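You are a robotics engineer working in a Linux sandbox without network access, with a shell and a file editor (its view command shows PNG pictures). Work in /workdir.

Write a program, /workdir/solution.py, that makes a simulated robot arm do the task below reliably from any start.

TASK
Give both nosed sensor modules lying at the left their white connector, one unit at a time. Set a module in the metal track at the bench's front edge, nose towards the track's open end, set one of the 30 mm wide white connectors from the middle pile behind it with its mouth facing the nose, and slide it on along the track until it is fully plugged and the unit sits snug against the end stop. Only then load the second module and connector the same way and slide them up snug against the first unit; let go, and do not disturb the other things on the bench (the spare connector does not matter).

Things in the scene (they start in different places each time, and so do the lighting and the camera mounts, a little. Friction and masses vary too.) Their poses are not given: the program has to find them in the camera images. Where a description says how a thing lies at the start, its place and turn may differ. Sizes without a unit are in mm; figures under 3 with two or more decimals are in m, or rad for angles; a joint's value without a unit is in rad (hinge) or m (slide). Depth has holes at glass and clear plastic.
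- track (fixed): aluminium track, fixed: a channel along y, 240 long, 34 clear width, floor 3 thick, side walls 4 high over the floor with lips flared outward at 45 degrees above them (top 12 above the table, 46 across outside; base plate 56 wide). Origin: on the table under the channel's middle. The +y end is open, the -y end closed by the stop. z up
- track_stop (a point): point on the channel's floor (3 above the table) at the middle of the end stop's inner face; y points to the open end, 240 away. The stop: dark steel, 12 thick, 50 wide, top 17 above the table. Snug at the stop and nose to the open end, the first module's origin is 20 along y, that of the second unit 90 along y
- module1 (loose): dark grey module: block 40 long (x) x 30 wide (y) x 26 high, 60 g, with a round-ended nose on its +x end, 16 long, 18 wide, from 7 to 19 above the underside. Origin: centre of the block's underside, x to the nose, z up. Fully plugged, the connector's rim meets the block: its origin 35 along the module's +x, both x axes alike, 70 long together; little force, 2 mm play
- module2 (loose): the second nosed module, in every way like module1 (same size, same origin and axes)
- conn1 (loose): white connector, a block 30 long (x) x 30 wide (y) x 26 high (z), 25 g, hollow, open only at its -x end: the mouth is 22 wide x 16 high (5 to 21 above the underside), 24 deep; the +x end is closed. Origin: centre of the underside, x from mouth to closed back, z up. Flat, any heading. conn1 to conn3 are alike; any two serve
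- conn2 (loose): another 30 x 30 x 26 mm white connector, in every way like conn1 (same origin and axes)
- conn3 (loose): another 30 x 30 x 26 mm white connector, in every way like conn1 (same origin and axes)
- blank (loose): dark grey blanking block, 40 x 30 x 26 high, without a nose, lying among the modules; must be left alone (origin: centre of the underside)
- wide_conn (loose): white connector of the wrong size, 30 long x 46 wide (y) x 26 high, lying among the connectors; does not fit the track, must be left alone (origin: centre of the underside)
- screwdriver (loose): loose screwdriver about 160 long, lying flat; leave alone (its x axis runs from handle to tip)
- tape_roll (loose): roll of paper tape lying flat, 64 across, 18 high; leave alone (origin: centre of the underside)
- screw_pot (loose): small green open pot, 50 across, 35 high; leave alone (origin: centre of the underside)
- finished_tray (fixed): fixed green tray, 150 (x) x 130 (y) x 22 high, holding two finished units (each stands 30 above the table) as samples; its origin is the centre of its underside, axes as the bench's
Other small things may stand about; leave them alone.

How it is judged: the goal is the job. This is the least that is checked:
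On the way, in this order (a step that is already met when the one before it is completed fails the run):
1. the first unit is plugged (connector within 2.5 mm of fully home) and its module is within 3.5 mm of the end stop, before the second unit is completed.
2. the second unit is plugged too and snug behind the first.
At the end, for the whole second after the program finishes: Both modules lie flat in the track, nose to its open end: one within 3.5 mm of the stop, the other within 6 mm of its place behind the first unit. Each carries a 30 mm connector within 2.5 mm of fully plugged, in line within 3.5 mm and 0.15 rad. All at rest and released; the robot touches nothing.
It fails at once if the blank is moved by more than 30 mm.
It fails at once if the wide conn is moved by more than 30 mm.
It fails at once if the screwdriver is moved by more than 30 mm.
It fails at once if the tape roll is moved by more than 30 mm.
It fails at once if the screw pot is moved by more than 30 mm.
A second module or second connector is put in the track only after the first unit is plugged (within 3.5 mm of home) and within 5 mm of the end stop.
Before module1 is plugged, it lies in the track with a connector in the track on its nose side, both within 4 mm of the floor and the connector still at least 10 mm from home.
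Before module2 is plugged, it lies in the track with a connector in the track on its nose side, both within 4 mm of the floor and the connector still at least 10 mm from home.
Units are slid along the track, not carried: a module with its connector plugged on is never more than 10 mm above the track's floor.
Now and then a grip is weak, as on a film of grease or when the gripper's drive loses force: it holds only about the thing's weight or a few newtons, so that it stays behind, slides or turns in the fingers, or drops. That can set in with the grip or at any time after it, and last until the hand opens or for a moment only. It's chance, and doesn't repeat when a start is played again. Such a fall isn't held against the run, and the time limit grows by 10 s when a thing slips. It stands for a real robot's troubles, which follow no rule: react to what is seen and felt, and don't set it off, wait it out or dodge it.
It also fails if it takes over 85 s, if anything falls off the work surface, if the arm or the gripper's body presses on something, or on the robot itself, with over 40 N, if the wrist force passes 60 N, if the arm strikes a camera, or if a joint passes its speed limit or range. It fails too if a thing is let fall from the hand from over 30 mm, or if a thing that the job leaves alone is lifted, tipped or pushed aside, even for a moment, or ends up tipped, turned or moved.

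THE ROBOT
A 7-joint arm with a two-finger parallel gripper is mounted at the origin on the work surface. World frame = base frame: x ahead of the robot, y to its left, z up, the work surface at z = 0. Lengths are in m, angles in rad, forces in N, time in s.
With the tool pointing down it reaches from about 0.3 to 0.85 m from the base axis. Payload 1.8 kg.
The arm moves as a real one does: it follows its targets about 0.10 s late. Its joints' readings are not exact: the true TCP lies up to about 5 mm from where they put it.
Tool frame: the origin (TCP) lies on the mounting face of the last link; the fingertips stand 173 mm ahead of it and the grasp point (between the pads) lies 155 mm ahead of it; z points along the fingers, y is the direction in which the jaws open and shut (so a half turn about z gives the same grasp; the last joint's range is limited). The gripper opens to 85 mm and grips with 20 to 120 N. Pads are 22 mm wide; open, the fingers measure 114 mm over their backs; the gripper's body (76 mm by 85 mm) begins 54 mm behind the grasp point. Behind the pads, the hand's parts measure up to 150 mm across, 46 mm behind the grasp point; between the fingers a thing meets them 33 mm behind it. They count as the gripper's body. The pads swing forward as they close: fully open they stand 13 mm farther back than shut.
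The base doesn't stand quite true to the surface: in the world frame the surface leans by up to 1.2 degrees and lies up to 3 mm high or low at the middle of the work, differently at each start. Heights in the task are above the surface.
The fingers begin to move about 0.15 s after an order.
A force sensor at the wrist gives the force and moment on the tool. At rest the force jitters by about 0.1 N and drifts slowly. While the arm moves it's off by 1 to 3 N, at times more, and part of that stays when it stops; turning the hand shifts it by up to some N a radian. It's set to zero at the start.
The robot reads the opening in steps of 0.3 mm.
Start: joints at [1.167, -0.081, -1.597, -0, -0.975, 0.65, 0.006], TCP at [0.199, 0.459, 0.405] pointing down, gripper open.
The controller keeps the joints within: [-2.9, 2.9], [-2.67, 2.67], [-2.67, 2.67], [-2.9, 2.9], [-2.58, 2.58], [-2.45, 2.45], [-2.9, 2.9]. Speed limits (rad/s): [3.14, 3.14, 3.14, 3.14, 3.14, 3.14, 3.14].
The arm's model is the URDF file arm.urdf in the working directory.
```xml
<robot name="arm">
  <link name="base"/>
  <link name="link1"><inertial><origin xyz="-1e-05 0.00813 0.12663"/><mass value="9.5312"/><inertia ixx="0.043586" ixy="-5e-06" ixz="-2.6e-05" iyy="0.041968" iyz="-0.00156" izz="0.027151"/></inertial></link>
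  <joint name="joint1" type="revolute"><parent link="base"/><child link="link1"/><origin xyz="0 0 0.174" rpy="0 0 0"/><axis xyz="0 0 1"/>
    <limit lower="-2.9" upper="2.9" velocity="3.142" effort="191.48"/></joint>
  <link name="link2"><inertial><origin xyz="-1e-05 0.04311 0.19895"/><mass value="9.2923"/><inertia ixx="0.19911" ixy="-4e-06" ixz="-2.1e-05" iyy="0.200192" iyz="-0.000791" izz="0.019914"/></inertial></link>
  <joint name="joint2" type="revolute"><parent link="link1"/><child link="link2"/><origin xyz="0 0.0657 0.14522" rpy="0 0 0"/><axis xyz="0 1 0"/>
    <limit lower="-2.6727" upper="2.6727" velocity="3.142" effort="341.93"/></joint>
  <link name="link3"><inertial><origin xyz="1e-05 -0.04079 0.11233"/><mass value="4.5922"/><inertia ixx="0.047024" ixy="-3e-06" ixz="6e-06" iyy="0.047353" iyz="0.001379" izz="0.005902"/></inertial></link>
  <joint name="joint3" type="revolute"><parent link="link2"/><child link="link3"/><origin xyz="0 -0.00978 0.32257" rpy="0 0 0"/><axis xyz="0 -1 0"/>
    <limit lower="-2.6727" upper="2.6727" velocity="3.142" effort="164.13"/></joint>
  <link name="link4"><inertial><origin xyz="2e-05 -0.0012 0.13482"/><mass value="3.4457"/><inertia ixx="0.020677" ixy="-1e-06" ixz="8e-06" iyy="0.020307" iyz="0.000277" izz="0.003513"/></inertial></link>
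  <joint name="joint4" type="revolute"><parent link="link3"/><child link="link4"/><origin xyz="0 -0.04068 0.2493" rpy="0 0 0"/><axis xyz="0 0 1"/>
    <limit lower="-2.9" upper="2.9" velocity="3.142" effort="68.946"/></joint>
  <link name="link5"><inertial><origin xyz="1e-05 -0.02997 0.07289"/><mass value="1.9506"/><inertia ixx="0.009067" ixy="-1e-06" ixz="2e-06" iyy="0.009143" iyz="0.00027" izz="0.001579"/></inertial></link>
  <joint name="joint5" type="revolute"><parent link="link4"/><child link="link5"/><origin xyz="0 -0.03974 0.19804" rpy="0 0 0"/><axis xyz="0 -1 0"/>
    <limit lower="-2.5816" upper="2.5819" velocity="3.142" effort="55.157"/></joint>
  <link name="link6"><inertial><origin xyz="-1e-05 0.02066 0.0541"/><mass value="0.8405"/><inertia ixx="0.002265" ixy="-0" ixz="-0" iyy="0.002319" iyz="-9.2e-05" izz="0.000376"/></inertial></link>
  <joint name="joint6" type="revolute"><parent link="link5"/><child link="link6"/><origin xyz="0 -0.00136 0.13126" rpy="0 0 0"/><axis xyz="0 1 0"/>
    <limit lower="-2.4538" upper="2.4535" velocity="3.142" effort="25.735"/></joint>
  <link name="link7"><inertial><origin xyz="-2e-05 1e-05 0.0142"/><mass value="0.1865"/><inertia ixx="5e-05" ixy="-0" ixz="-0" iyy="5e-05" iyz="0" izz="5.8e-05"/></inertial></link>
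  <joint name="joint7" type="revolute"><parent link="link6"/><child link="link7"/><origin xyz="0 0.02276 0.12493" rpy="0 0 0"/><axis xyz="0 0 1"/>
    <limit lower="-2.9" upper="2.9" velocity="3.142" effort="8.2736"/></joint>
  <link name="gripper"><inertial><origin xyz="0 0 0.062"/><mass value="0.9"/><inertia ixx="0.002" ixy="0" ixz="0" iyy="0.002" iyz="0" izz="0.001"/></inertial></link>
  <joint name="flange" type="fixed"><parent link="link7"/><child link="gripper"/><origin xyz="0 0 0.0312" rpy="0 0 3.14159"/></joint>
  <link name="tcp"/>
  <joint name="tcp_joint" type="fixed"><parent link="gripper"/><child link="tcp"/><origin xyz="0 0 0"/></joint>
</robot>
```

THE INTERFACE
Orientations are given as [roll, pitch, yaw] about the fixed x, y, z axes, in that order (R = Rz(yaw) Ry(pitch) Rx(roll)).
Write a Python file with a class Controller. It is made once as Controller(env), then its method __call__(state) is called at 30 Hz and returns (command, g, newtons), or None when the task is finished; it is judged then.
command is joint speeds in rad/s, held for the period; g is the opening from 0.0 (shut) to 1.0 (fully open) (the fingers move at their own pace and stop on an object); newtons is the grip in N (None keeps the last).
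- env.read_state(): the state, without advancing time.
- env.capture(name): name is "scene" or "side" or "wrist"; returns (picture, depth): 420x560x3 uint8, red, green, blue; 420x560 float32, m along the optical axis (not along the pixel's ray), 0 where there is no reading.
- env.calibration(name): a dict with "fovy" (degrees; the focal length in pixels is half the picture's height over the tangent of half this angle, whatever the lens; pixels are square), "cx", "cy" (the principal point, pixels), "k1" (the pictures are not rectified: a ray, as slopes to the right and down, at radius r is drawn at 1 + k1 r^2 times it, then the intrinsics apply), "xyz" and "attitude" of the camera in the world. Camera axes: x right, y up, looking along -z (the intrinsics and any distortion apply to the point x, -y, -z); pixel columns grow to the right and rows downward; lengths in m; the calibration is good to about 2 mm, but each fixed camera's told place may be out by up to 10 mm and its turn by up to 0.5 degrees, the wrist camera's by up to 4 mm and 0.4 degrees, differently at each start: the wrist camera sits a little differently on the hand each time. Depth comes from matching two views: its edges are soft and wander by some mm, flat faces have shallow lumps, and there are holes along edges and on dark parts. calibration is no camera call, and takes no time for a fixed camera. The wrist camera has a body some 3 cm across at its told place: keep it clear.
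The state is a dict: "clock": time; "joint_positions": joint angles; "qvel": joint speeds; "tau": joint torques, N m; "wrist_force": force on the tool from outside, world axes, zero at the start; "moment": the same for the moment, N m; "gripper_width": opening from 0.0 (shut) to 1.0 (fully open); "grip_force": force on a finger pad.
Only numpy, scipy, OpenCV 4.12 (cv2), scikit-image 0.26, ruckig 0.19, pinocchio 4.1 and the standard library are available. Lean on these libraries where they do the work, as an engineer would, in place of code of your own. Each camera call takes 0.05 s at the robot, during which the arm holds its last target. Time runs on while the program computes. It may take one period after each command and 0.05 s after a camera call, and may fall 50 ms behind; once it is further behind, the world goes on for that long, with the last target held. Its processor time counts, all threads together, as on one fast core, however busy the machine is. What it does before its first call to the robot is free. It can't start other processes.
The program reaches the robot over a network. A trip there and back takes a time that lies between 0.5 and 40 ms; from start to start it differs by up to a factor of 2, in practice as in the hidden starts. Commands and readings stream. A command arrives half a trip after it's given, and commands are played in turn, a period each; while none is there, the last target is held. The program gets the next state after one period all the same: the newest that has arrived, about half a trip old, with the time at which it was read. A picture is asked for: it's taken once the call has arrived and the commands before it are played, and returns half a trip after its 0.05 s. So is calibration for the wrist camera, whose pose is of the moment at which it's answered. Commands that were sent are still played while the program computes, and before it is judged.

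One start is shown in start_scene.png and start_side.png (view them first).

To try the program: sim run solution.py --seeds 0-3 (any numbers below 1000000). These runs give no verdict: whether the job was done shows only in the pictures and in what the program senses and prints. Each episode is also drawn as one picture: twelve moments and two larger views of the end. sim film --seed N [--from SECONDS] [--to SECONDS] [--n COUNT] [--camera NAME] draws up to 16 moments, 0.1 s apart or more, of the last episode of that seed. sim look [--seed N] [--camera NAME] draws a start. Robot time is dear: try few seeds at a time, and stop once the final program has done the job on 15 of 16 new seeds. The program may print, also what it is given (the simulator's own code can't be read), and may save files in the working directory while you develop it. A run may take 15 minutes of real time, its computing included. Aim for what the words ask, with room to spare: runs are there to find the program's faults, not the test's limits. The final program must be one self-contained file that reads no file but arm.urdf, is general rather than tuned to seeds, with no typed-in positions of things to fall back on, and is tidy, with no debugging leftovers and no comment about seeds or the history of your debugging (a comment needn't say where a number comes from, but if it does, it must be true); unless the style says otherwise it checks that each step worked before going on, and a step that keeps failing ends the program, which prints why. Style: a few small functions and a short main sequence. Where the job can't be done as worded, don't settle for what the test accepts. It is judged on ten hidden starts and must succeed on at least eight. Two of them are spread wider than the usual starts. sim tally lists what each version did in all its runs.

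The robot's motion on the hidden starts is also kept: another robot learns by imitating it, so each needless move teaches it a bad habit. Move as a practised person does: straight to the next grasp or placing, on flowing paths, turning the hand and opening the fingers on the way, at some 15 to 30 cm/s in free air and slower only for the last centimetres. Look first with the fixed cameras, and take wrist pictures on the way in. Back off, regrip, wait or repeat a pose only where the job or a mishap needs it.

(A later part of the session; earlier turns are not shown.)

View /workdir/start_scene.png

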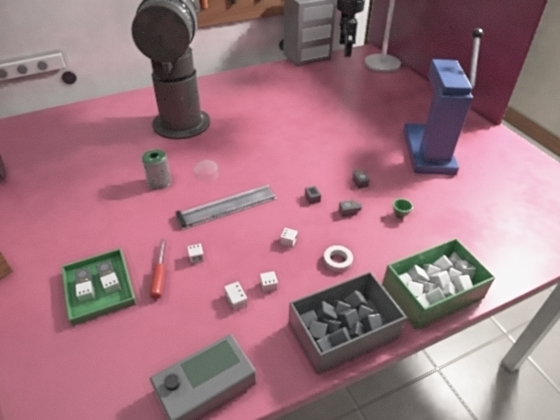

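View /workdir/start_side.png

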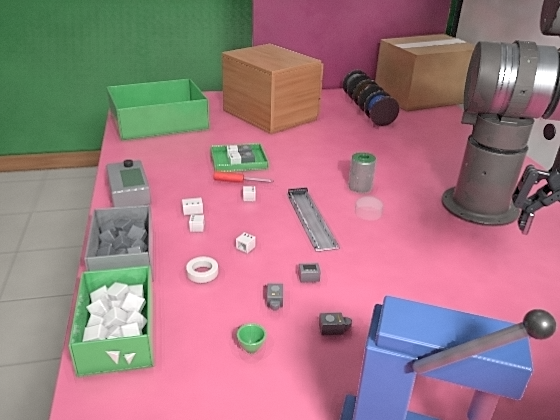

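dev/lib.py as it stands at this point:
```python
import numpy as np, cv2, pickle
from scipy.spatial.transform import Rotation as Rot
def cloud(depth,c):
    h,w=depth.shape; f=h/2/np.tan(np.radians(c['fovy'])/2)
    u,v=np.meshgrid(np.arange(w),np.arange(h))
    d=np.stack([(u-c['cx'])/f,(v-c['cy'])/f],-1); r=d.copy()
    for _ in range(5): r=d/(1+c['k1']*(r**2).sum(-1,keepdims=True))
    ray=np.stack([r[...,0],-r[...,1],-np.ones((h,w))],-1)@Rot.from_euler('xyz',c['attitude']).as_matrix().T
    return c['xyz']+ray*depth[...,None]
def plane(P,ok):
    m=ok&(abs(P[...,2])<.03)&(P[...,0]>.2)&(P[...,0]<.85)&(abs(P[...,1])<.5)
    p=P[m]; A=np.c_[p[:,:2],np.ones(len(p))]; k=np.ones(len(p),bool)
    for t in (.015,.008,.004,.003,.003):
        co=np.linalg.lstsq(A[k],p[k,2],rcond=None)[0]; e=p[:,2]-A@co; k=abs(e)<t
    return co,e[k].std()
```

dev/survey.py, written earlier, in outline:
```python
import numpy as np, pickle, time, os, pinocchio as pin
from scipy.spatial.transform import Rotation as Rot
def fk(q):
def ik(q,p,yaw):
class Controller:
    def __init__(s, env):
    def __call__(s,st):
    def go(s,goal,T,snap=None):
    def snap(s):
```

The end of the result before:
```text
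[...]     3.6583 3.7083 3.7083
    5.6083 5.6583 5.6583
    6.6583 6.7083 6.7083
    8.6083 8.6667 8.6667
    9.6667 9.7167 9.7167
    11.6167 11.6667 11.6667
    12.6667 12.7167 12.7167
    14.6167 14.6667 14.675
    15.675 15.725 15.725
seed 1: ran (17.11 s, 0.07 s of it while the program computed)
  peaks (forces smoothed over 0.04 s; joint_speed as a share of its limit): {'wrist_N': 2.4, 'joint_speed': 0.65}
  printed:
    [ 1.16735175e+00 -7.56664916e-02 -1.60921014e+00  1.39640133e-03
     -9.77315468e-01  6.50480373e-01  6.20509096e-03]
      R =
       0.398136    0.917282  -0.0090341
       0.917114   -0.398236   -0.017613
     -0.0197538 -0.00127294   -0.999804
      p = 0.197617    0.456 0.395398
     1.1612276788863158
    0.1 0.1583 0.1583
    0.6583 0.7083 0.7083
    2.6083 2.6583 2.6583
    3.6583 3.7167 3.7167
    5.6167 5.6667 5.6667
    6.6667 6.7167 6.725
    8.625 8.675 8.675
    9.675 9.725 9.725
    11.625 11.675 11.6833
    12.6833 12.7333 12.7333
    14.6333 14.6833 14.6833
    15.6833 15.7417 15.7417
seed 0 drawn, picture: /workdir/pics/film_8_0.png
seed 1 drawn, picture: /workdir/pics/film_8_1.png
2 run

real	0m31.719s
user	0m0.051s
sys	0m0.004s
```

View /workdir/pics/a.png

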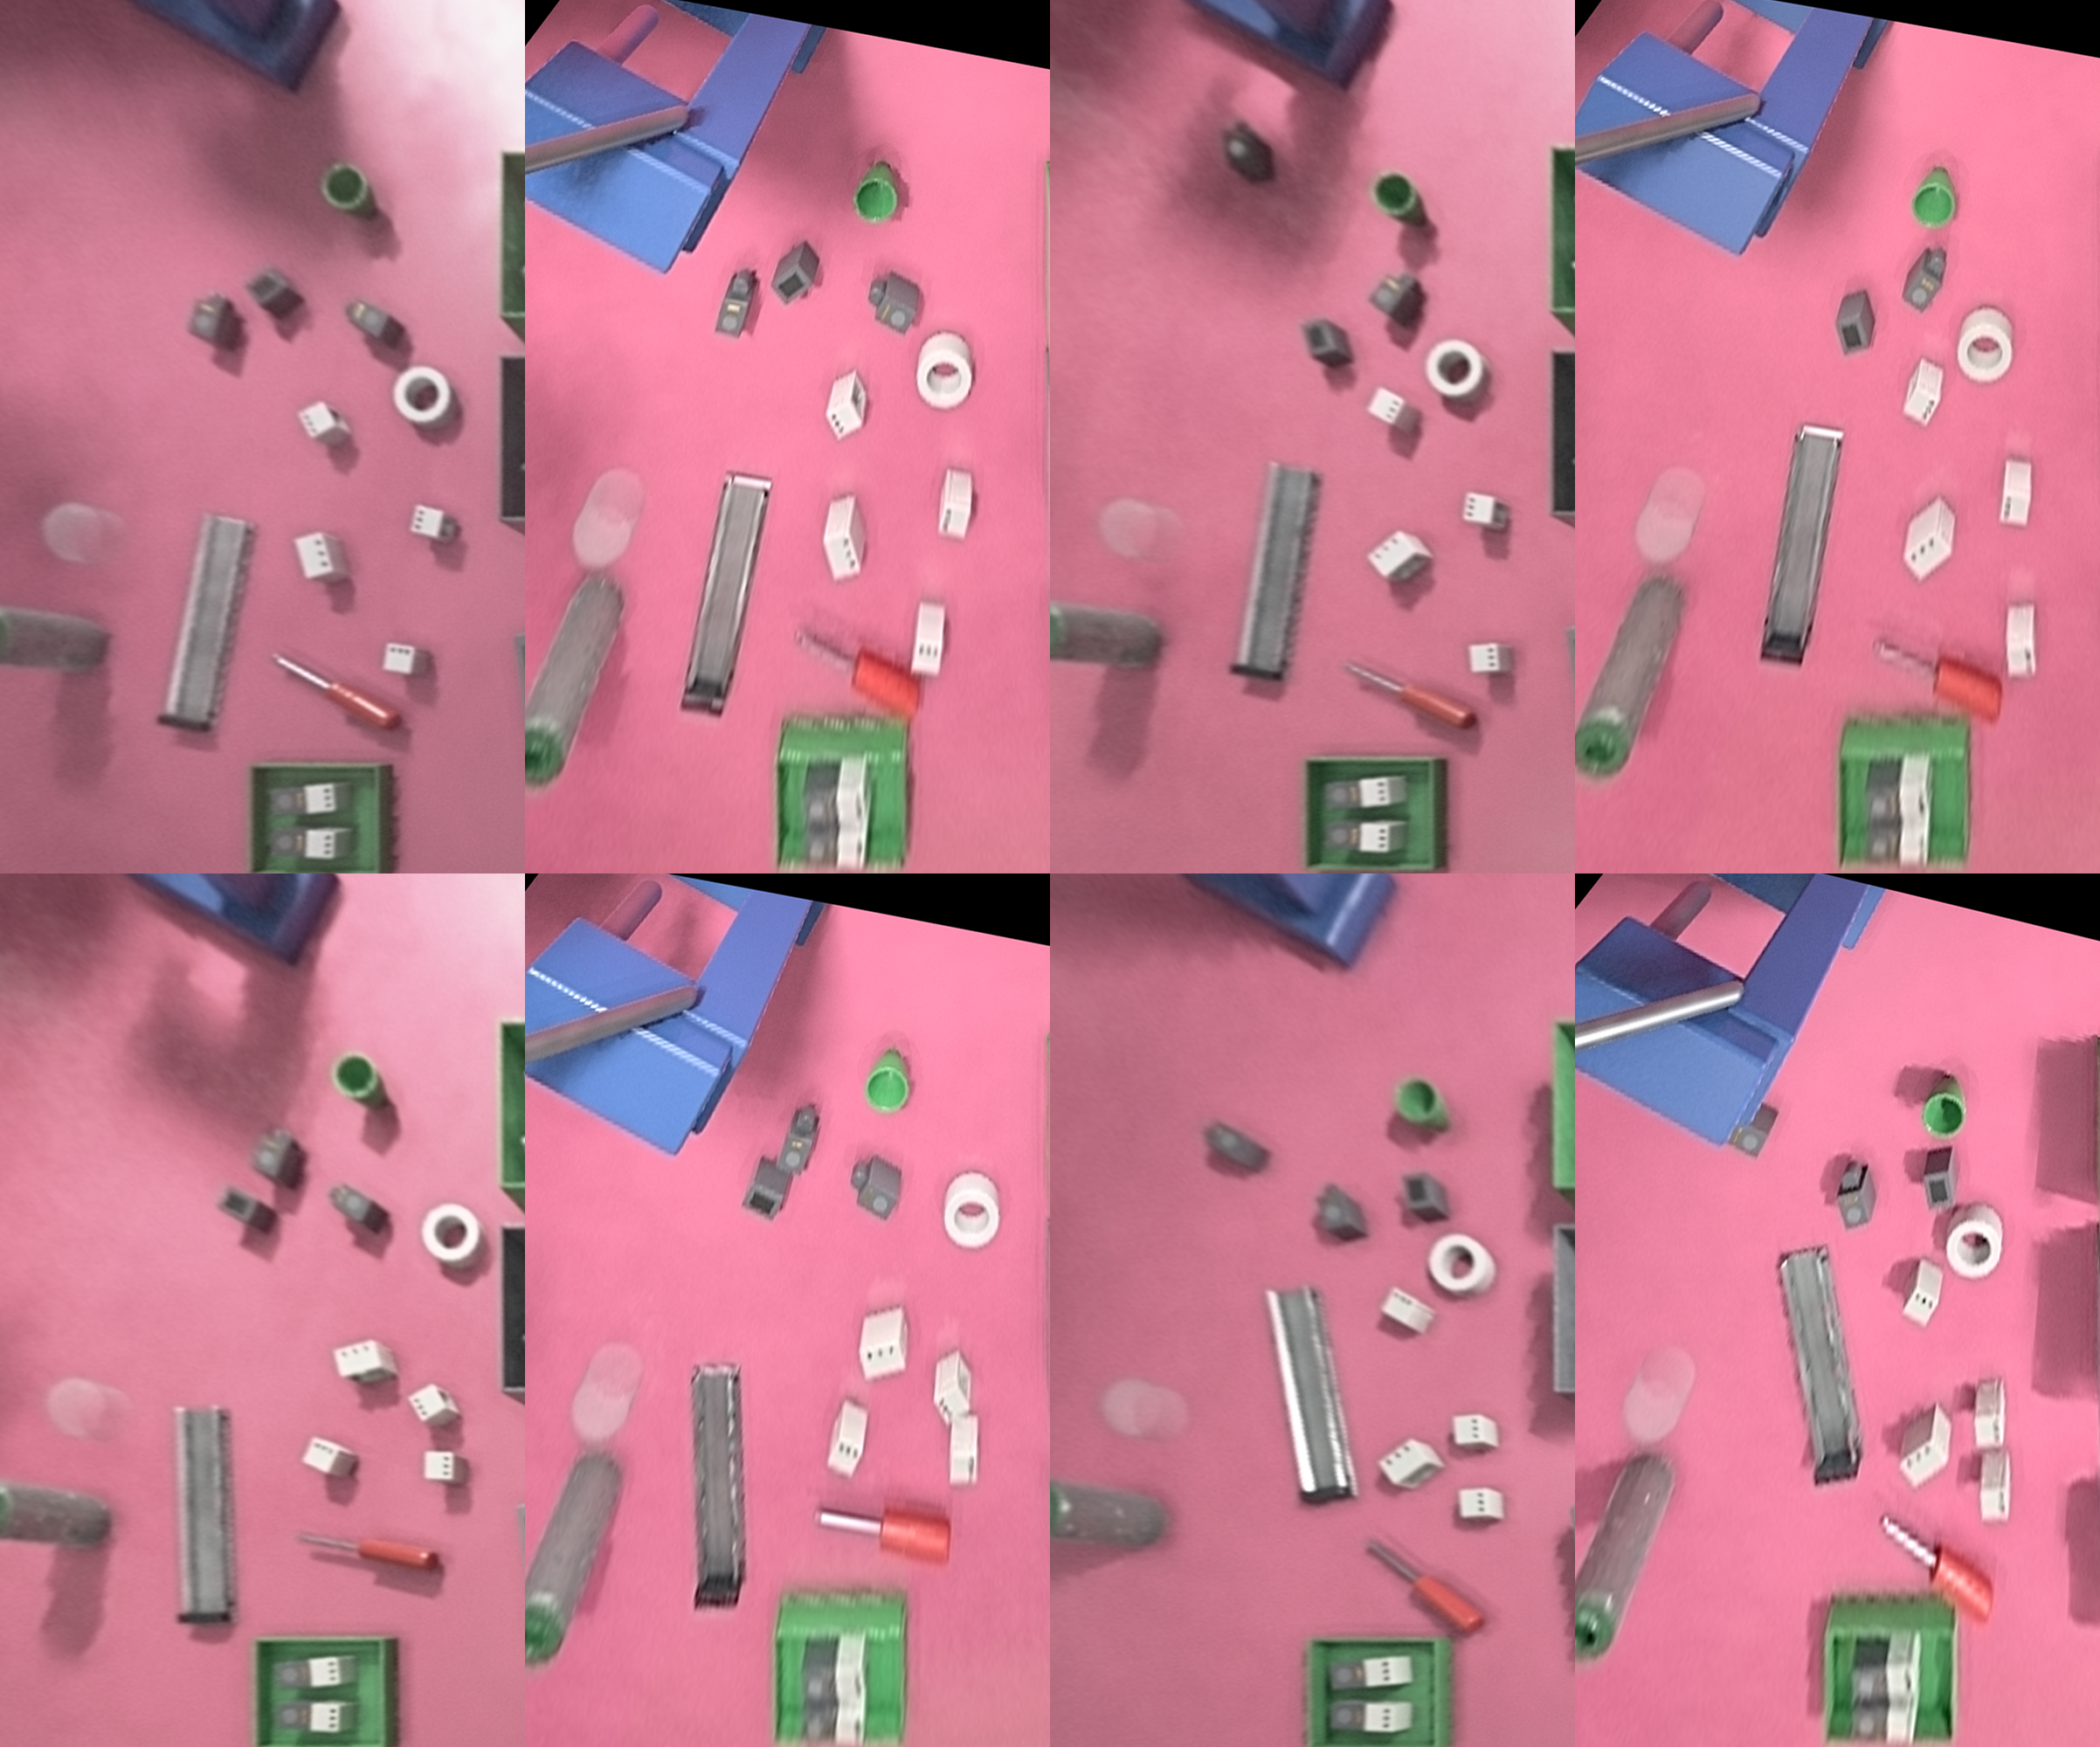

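```bash
cd /workdir; cat > dev/v3.py <<'E'
from lib import *
import sys; sys.path.insert(0,'dev')
from survey import fk,pin
np.set_printoptions(precision=4,suppress=True,linewidth=170)
for k in (0,1):
    d=pickle.load(open(f'data/s{k}.pkl','rb'));rows=[]
    for i,((im,dp),c,a,b,e) in enumerate(d['pics']):
        T=fk(e['joint_positions']); C=T.inverse()*pin.SE3(Rot.from_euler('xyz',c['attitude']).as_matrix(),c['xyz'])
        P=cloud(dp,c); co,sd=plane(P,dp>0) if i>1 else (np.zeros(3),0)
        print(i,C.translation,Rot.from_matrix(C.rotation).as_euler('xyz'),co,co@[.45,0,1],sd)
        H=P[...,2]-P[...,0]*co[0]-P[...,1]*co[1]-co[2]
        hm=cv2.applyColorMap(np.clip((H+.005)/.04*255,0,255).astype('u1'),cv2.COLORMAP_JET); hm[dp==0]=0
        if i in(2,3,5,7,9,11): rows.append(np.hstack([im[...,::-1],hm]))
    cv2.imwrite(f'pics/{"ab"[k]}.png',np.vstack([np.hstack(rows[i:i+2]) for i in (0,2,4)]))
    L=d['log']; t=np.array([s['clock'] for s,q in L]); Q=np.array([s['joint_positions'] for s,q in L]); C=np.array([q for s,q in L])
    for i in list(range(0,16,5))+list(range(20,200,6)):
        print(t[i],(Q[i]-C[max(i-4,0)])*1e3,(fk(Q[i]).translation-fk(C[max(i-4,0)]).translation)*1e3,L[i][0]['wrist_force'].round(1),round(L[i][0]['gripper_width']*85,1))
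E
python dev/v3.py
```

View /workdir/pics/a.png

View /workdir/pics/b.png

```text
0 [0.0763 0.0005 0.0314] [ 2.8445 -0.0013  1.5703] [0. 0. 0.] 0.0 0
1 [0.0763 0.0004 0.0314] [ 2.8446 -0.0013  1.5703] [0. 0. 0.] 0.0 0
2 [0.0762 0.0005 0.0315] [ 2.8444 -0.0012  1.5703] [-0.0163  0.0024  0.0014] -0.00590252949694749 0.000828224442386296
3 [0.0763 0.0004 0.0314] [ 2.8445 -0.0013  1.5702] [-0.0129  0.0044  0.0079] 0.0020378609840830623 0.0007968307918377442
4 [0.0763 0.0005 0.0314] [ 2.8446 -0.0013  1.5703] [-0.0122  0.0021  0.0004] -0.0051024144870885045 0.0007963501362514919
5 [0.0762 0.0005 0.0315] [ 2.8444 -0.0013  1.5703] [-0.0121  0.0022  0.0087] 0.003221540875423475 0.0007697016541298779
6 [0.0763 0.0005 0.0314] [ 2.8445 -0.0013  1.5703] [-0.0147 -0.0022  0.0022] -0.004396200961670216 0.0008853342765449281
7 [0.0762 0.0004 0.0314] [ 2.8445 -0.0014  1.5703] [-0.0149 -0.0021  0.0102] 0.0034446242458231364 0.0008940918435809736
8 [0.0763 0.0004 0.0314] [ 2.8445 -0.0013  1.5702] [-0.0114  0.0012  0.0001] -0.0050482836220786965 0.0008664741077102755
9 [0.0763 0.0005 0.0314] [ 2.8445 -0.0013  1.5703] [-0.0128  0.0017  0.0096] 0.0038608844023607777 0.0008914283911410871
10 [0.0763 0.0005 0.0314] [ 2.8445 -0.0012  1.5702] [-0.0061 -0.0006 -0.0004] -0.00312743465771066 0.000843655888419398
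11 [0.0763 0.0004 0.0314] [ 2.8445 -0.0014  1.5702] [-0.009   0.0003  0.008 ] 0.003924829785224044 0.0008324609389133091
0.0 [ -0.7752  13.4586  15.0049   1.3486 -13.2009   7.7408  -0.6813] [0.0424 0.0274 0.1443] [0. 0. 0.] 85.1
0.325 [-0.3672  1.8232  6.8955  1.6045 -3.0221  2.5494 -0.6436] [0.0275 0.6795 2.4517] [-0.6  0.1  0.4] 85.1
0.4917 [-0.6287 -3.109   6.4501  0.524   0.091   1.0074 -0.6534] [0.6254 1.0217 4.942 ] [-0.4 -0.3 -0.5] 85.1
0.6583 [-0.7699 -4.4438  6.8384 -0.5515  1.2886  0.3227 -0.2635] [1.1086 1.2519 5.9307] [ 0.1 -0.1 -0.4] 85.1
0.875 [-0.3038 -5.4442 10.2376 -1.1347  1.952   0.1662  0.7193] [1.3995 2.1318 8.2952] [-0.3 -0.  -0.2] 83.5
1.075 [-0.2605 -5.8561 16.4658 -0.8177  2.5464 -0.2665  4.1153] [ 2.05    3.6842 11.8461] [-2.1  1.   0.7] 56.2
1.275 [-4.6803 -5.855  16.7603 -0.8325  2.706  -0.5019  6.7383] [ 4.3925  2.6953 12.0025] [-0.5  1.6  1. ] 46.7
1.475 [ -6.4225 -10.6388  18.3146  -1.149    3.5348  -0.9615   8.0412] [ 5.8328  2.0151 15.3264] [0.3 2.  0.8] 46.7
1.675 [-6.3673 -7.8936 11.0689 -1.7145  2.4964 -0.2934  7.8013] [ 4.984  -0.2427 10.1173] [-3.4  0.9  0.2] 46.7
1.875 [-5.1635 -6.8029 11.7726 -1.8543  2.6825 -0.4378  5.4479] [ 5.0484 -0.1481 10.0783] [-0.6  1.   2.3] 46.7
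2.075 [-3.3713 -7.1564 10.5072 -1.9039  2.5507 -0.3904  1.7589] [4.2933 0.0413 9.7234] [ 0.3  0.  -0.3] 46.7
2.275 [-0.7535 -7.5095 10.4241 -1.855   2.1164 -0.0672 -0.6154] [3.3834 1.0774 9.9051] [-0.2  0.1  0.3] 46.7
2.475 [ 0.6139 -7.1468 11.9689 -1.6201  2.6543 -0.1927  0.039 ] [ 3.4762  2.1189 10.5544] [-1.7 -0.4 -0.2] 46.7
2.725 [ 0.4389 -0.6733  5.4462 -1.4443  7.2434 -3.2747  0.0752] [3.5752 2.1225 3.775 ] [-2.1 -2.1 -1. ] 46.7
2.925 [ 0.3529 -3.911  11.1486 -1.5248  2.2882 -0.0867  0.062 ] [3.8958 2.2494 8.1401] [-2.2 -0.3 -0.7] 46.7
3.125 [-0.0388 -4.9052 12.249  -1.7673  2.9014 -0.6167  0.056 ] [4.6342 2.3813 9.3161] [-1.   0.2  0.7] 46.7
3.325 [-0.1527 -4.7591 12.0503 -1.7454  2.824  -0.4538  0.0387] [4.5675 2.2687 9.1234] [-1.2  0.2  0.4] 46.7
3.525 [-0.0909 -4.6809 11.903  -1.6796  2.8205 -0.4892  0.0579] [4.5003 2.2875 9.0013] [-1.4  0.1  0.2] 46.7
3.7833 [-0.2406 -4.4768 11.4395 -1.6634  2.6334 -0.3299  0.0737] [4.3442 2.0924 8.6309] [-1.3  0.2 -0.3] 46.7
3.9833 [-1.1413 -3.8342 11.9425 -1.4121  2.9315 -0.5006 -1.22  ] [4.8088 1.823  8.541 ] [-2.3  0.9 -0.9] 46.7
4.1833 [-4.1112 -5.7567 12.9195 -1.389   4.6267 -2.4354 -5.2966] [ 6.629   0.7049 10.2724] [-1.9  0.6 -0.1] 46.7
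4.3833 [-6.8163 -6.2426 11.9643 -1.5482  4.1089 -1.9349 -7.2771] [ 6.7324 -1.5397 10.0178] [-1.1  1.3  1.9] 46.7
4.5833 [-7.9861 -8.9868  5.7346 -1.6187  2.8009 -0.887  -7.0625] [ 4.188  -3.8007  8.2756] [-1.  -1.3  1.2] 46.7
4.7833 [ -7.651  -10.2447   7.6495  -1.83     3.5357  -1.5449  -4.9096] [ 4.4267 -4.0711 10.1767] [-1.3 -1.4 -0.4] 46.7
4.9833 [-6.4875 -9.7158  6.9922 -1.9686  4.0522 -1.9798 -2.0468] [ 3.8502 -3.9288  9.7252] [-2.1 -1.7  1.4] 46.7
5.1833 [-3.5461 -8.2846  8.2541 -1.9342  3.3264 -1.1899 -0.0209] [ 3.5611 -2.3996  9.5715] [-1.  -0.5  0.7] 46.7
5.3833 [ 0.1975 -6.7535 10.228  -1.735   2.4498 -0.3207  0.3342] [ 3.6435 -0.1269  9.6314] [-1.5 -0.1 -0.2] 46.7
5.5833 [ 0.3001 -6.7377 17.157  -1.8679 -0.6255  2.5656 -0.0223] [ 4.5517 -0.0479 12.9967] [-1.2  0.4  1.1] 46.7
5.8333 [ 0.33   -4.2257 12.3958 -1.7966  2.7061 -0.6888 -0.0706] [5.0168 0.0223 9.1762] [-0.3  0.   0.9] 46.7
6.0333 [ 0.224  -3.7177 10.5811 -1.6077  0.3984  1.2343 -0.0464] [ 3.7081 -0.0635  7.7105] [-1.8 -0.5 -0.3] 46.7
6.2333 [ 0.2072 -3.9773 10.8872 -1.6223  2.0254  0.1338 -0.0552] [ 4.4267 -0.0371  8.147 ] [-1.9  0.2 -0.8] 46.7
6.4333 [ 0.1783 -4.1002 11.0522 -1.6912  2.17    0.0844 -0.0499] [ 4.5348 -0.0659  8.3184] [-1.5  0.3 -0.4] 46.7
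6.6333 [-0.0007 -4.2001 11.1947 -1.6672  2.1833  0.0277 -0.0311] [ 4.6037 -0.1646  8.453 ] [-1.4 -0.1 -0.4] 46.7
6.8917 [-0.4776 -4.0919 11.7889 -1.6613  2.3531 -0.1523 -2.5673] [ 4.8895 -0.437   8.7061] [-1.2 -0.2 -0.5] 45.4
0 [0.0763 0.0005 0.0315] [ 2.8444 -0.0013  1.5703] [0. 0. 0.] 0.0 0
1 [0.0763 0.0005 0.0314] [ 2.8446 -0.0013  1.5703] [0. 0. 0.] 0.0 0
2 [0.0763 0.0004 0.0314] [ 2.8446 -0.0014  1.5702] [ 0.0009  0.0196 -0.0058] -0.005405822847804916 0.0007561156932644313
3 [0.0763 0.0004 0.0314] [ 2.8445 -0.0014  1.5702] [0.0039 0.0215 0.0005] 0.002271943774027137 0.0007110144683525256
4 [0.0763 0.0004 0.0314] [ 2.8446 -0.0013  1.5702] [ 0.0046  0.0186 -0.0056] -0.003558187229721044 0.0007577507651262524
5 [0.0763 0.0005 0.0314] [ 2.8445 -0.0012  1.5702] [0.0048 0.0185 0.0025] 0.00464835603196303 0.0007294943631234909
6 [0.0763 0.0005 0.0314] [ 2.8445 -0.0013  1.5702] [-0.0036  0.0091 -0.0011] -0.002752444998880634 0.0008622445403832145
7 [0.0763 0.0005 0.0314] [ 2.8445 -0.0012  1.5702] [-0.0035  0.0084  0.0066] 0.0050786280166702415 0.000871467706695225
8 [0.0763 0.0004 0.0314] [ 2.8445 -0.0013  1.5702] [ 0.0055  0.0171 -0.004 ] -0.0015325769351740757 0.000848249386477356
9 [0.0763 0.0004 0.0314] [ 2.8446 -0.0013  1.5702] [0.0031 0.0173 0.0044] 0.005762175839381109 0.0008659932559657302
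10 [0.0763 0.0004 0.0314] [ 2.8446 -0.0014  1.5702] [ 0.0133  0.0104 -0.0089] -0.0028932032245829777 0.0008864575442422399
11 [0.0763 0.0005 0.0314] [ 2.8445 -0.0013  1.5703] [0.0109 0.0105 0.0007] 0.005563521103153374 0.0009249626556326472
0.0 [-0.8053  5.5607  6.1813  1.3445 -5.7742  2.6204 -0.5592] [ 0.0505 -0.0006 -0.0088] [0. 0. 0.] 85.1
0.3167 [-0.6808  1.6495  6.2706  1.3613 -2.6433  2.5952 -0.5858] [0.192  0.5    2.2393] [-0.4  0.1  0.7] 85.1
0.4833 [-0.7366 -2.8294  4.4598  0.3615  0.1904  1.0509 -0.589 ] [0.5269 0.5397 3.773 ] [-0.1 -0.3 -0.3] 85.1
0.65 [-0.7446 -4.5468  1.6646 -0.5571  1.2271  0.4069 -0.2263] [0.5825 0.0413 3.2589] [-0.2  0.2 -0. ] 85.1
0.875 [-0.2639 -5.5824  0.3734 -1.1159  1.9284  0.1297  0.8176] [ 0.4319 -0.0751  3.1627] [-0.1  0.1 -0.3] 83.5
1.075 [ 0.1171 -6.15   -0.6883 -0.8065  2.5866 -0.236   4.1591] [ 0.1587 -0.0241  2.9274] [-1.   1.7  0.4] 56.2
1.275 [-4.4142 -5.8706 -0.9114 -0.8449  2.9441 -0.4865  6.8559] [ 2.1989 -1.0188  2.6891] [-1.5  0.3 -0.1] 46.7
1.475 [ -6.1568 -10.6197   0.9095  -1.0454   3.3445  -0.7158   8.1049] [ 3.0204 -1.5583  6.0848] [0.7 0.7 1.3] 46.7
1.675 [-6.1944 -8.0093 -7.0509 -1.6697  2.3649 -0.1249  7.8446] [ 1.4004 -3.7447  0.6379] [ 0.5 -1.9 -0.7] 46.7
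1.875 [-4.907  -7.0737 -6.087  -1.8744  2.7712 -0.4638  5.4933] [ 1.0002 -3.1898  0.8602] [ 2.2 -1.5  0.1] 46.7
2.075 [-3.0667 -7.3294 -7.3292 -1.8744  2.5902 -0.2969  1.7908] [-0.1197 -2.724   0.4831] [ 1.9 -1.6 -0.6] 46.7
2.275 [-0.5191 -7.5922 -4.6022 -1.8401  2.2031 -0.0409 -0.5285] [-0.3871 -1.1563  2.0899] [ 2.  -1.   0.2] 46.7
2.475 [ 0.7991 -7.3677 -1.2012 -1.6925  2.7074 -0.0928  0.0626] [0.1733 0.1285 3.7797] [ 0.5 -1.3 -0.1] 46.7
2.725 [ 0.6747 -0.876  -6.4568 -1.4089  7.3235 -3.2247  0.0985] [ 0.322   0.2312 -2.2817] [ 0.9 -1.  -3.3] 46.7
2.925 [ 0.4016 -4.0277 -0.8303 -1.5321  2.3081  0.0144  0.0715] [0.4514 0.0991 2.0467] [ 2.2 -1.6 -1.2] 46.7
3.125 [-0.0118 -5.0502  0.2645 -1.7243  2.9171 -0.5176  0.0866] [1.1615 0.2155 3.2342] [ 1.9 -0.8  0.4] 46.7
3.325 [ 0.0302 -4.9557  0.0434 -1.7415  2.8695 -0.4086  0.092 ] [1.0597 0.1742 3.0641] [ 1.6 -1.3  0.3] 46.7
3.525 [ 0.0344 -4.8977 -0.0526 -1.698   2.8033 -0.4118  0.105 ] [1.0088 0.1577 2.9764] [ 1.5 -1.   0. ] 46.7
3.775 [ 0.0091 -4.5627 -0.4906 -1.6258  2.6238 -0.2447  0.1289] [0.8091 0.0357 2.548 ] [ 1.2 -1.4 -0.1] 46.7
3.975 [-1.0107 -3.8812  0.0496 -1.4013  2.9492 -0.4174 -1.1851] [ 1.3196 -0.2643  2.456 ] [ 0.5 -0.9 -0.5] 46.7
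4.175 [-4.0154 -5.9076  0.933  -1.38    4.7218 -2.3797 -5.2991] [ 3.1044 -1.2341  4.1758] [ 1.2 -1.7  0.2] 46.7
4.375 [-6.6586 -6.3787  0.0032 -1.5312  4.1635 -1.9279 -7.2198] [ 3.1022 -3.106   3.9105] [-0.1  1.   0.3] 46.7
4.575 [-7.7992 -9.1128 -6.2735 -1.6704  2.8342 -0.8514 -6.9876] [ 0.4553 -4.9176  2.1338] [ 0.8 -0.9 -1. ] 46.7
4.775 [ -7.4205 -10.3507  -4.3611  -1.8181   3.6017  -1.4801  -4.8803] [ 0.7275 -4.6722  3.9831] [ 0.2 -2.8  0.2] 46.7
4.975 [-6.2048 -9.8606 -5.0022 -1.9468  4.0975 -1.9572 -1.9705] [ 0.2241 -4.1496  3.543 ] [ 1.8 -2.7  0.1] 46.7
5.175 [-3.2932 -8.4589 -3.7191 -1.922   3.3554 -1.1205  0.0421] [-0.0042 -2.4696  3.4104] [ 1.1 -3.3 -0.6] 46.7
5.375 [ 0.3239 -6.9011 -1.768  -1.6513  2.5121 -0.2963  0.3831] [ 0.1103 -0.2251  3.4439] [ 1.2 -1.  -0.1] 46.7
5.575 [ 0.4777 -6.8881  5.1672 -1.8055 -0.5619  2.6211  0.0236] [ 0.9781 -0.1231  6.8176] [ 0.4 -1.2  2.1] 46.7
5.825 [ 0.4875 -4.3684  0.4219 -1.7032  2.7963 -0.6135 -0.0016] [ 1.0934 -0.0769  3.0754] [ 2.6 -2.   1.2] 46.7
6.025 [ 0.3901 -3.8637 -1.3294 -1.522   0.4547  1.2732 -0.0093] [-0.3765 -0.1684  1.702 ] [ 1.  -0.9 -0.4] 46.7
6.225 [ 0.3753 -4.0902 -1.0506 -1.5703  2.0892  0.2318  0.0025] [ 0.3287 -0.1498  2.0966] [ 0.7 -1.5 -0.7] 46.7
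6.425 [ 0.3027 -4.2659 -0.9383 -1.5929  2.1661  0.1837  0.0028] [ 0.4047 -0.195   2.2655] [ 0.7 -1.3 -0.7] 46.7
6.625 [-0.1673 -4.3179 -0.8051 -1.6217  2.2529  0.1274  0.0032] [ 0.4991 -0.48    2.3715] [ 0.8 -1.2 -0.3] 46.7
6.875 [-0.1219 -4.1552 -0.156  -1.6146  2.379  -0.0483 -2.5422] [ 0.777  -0.4356  2.6138] [ 1.4 -1.2  0.1] 45.4
```

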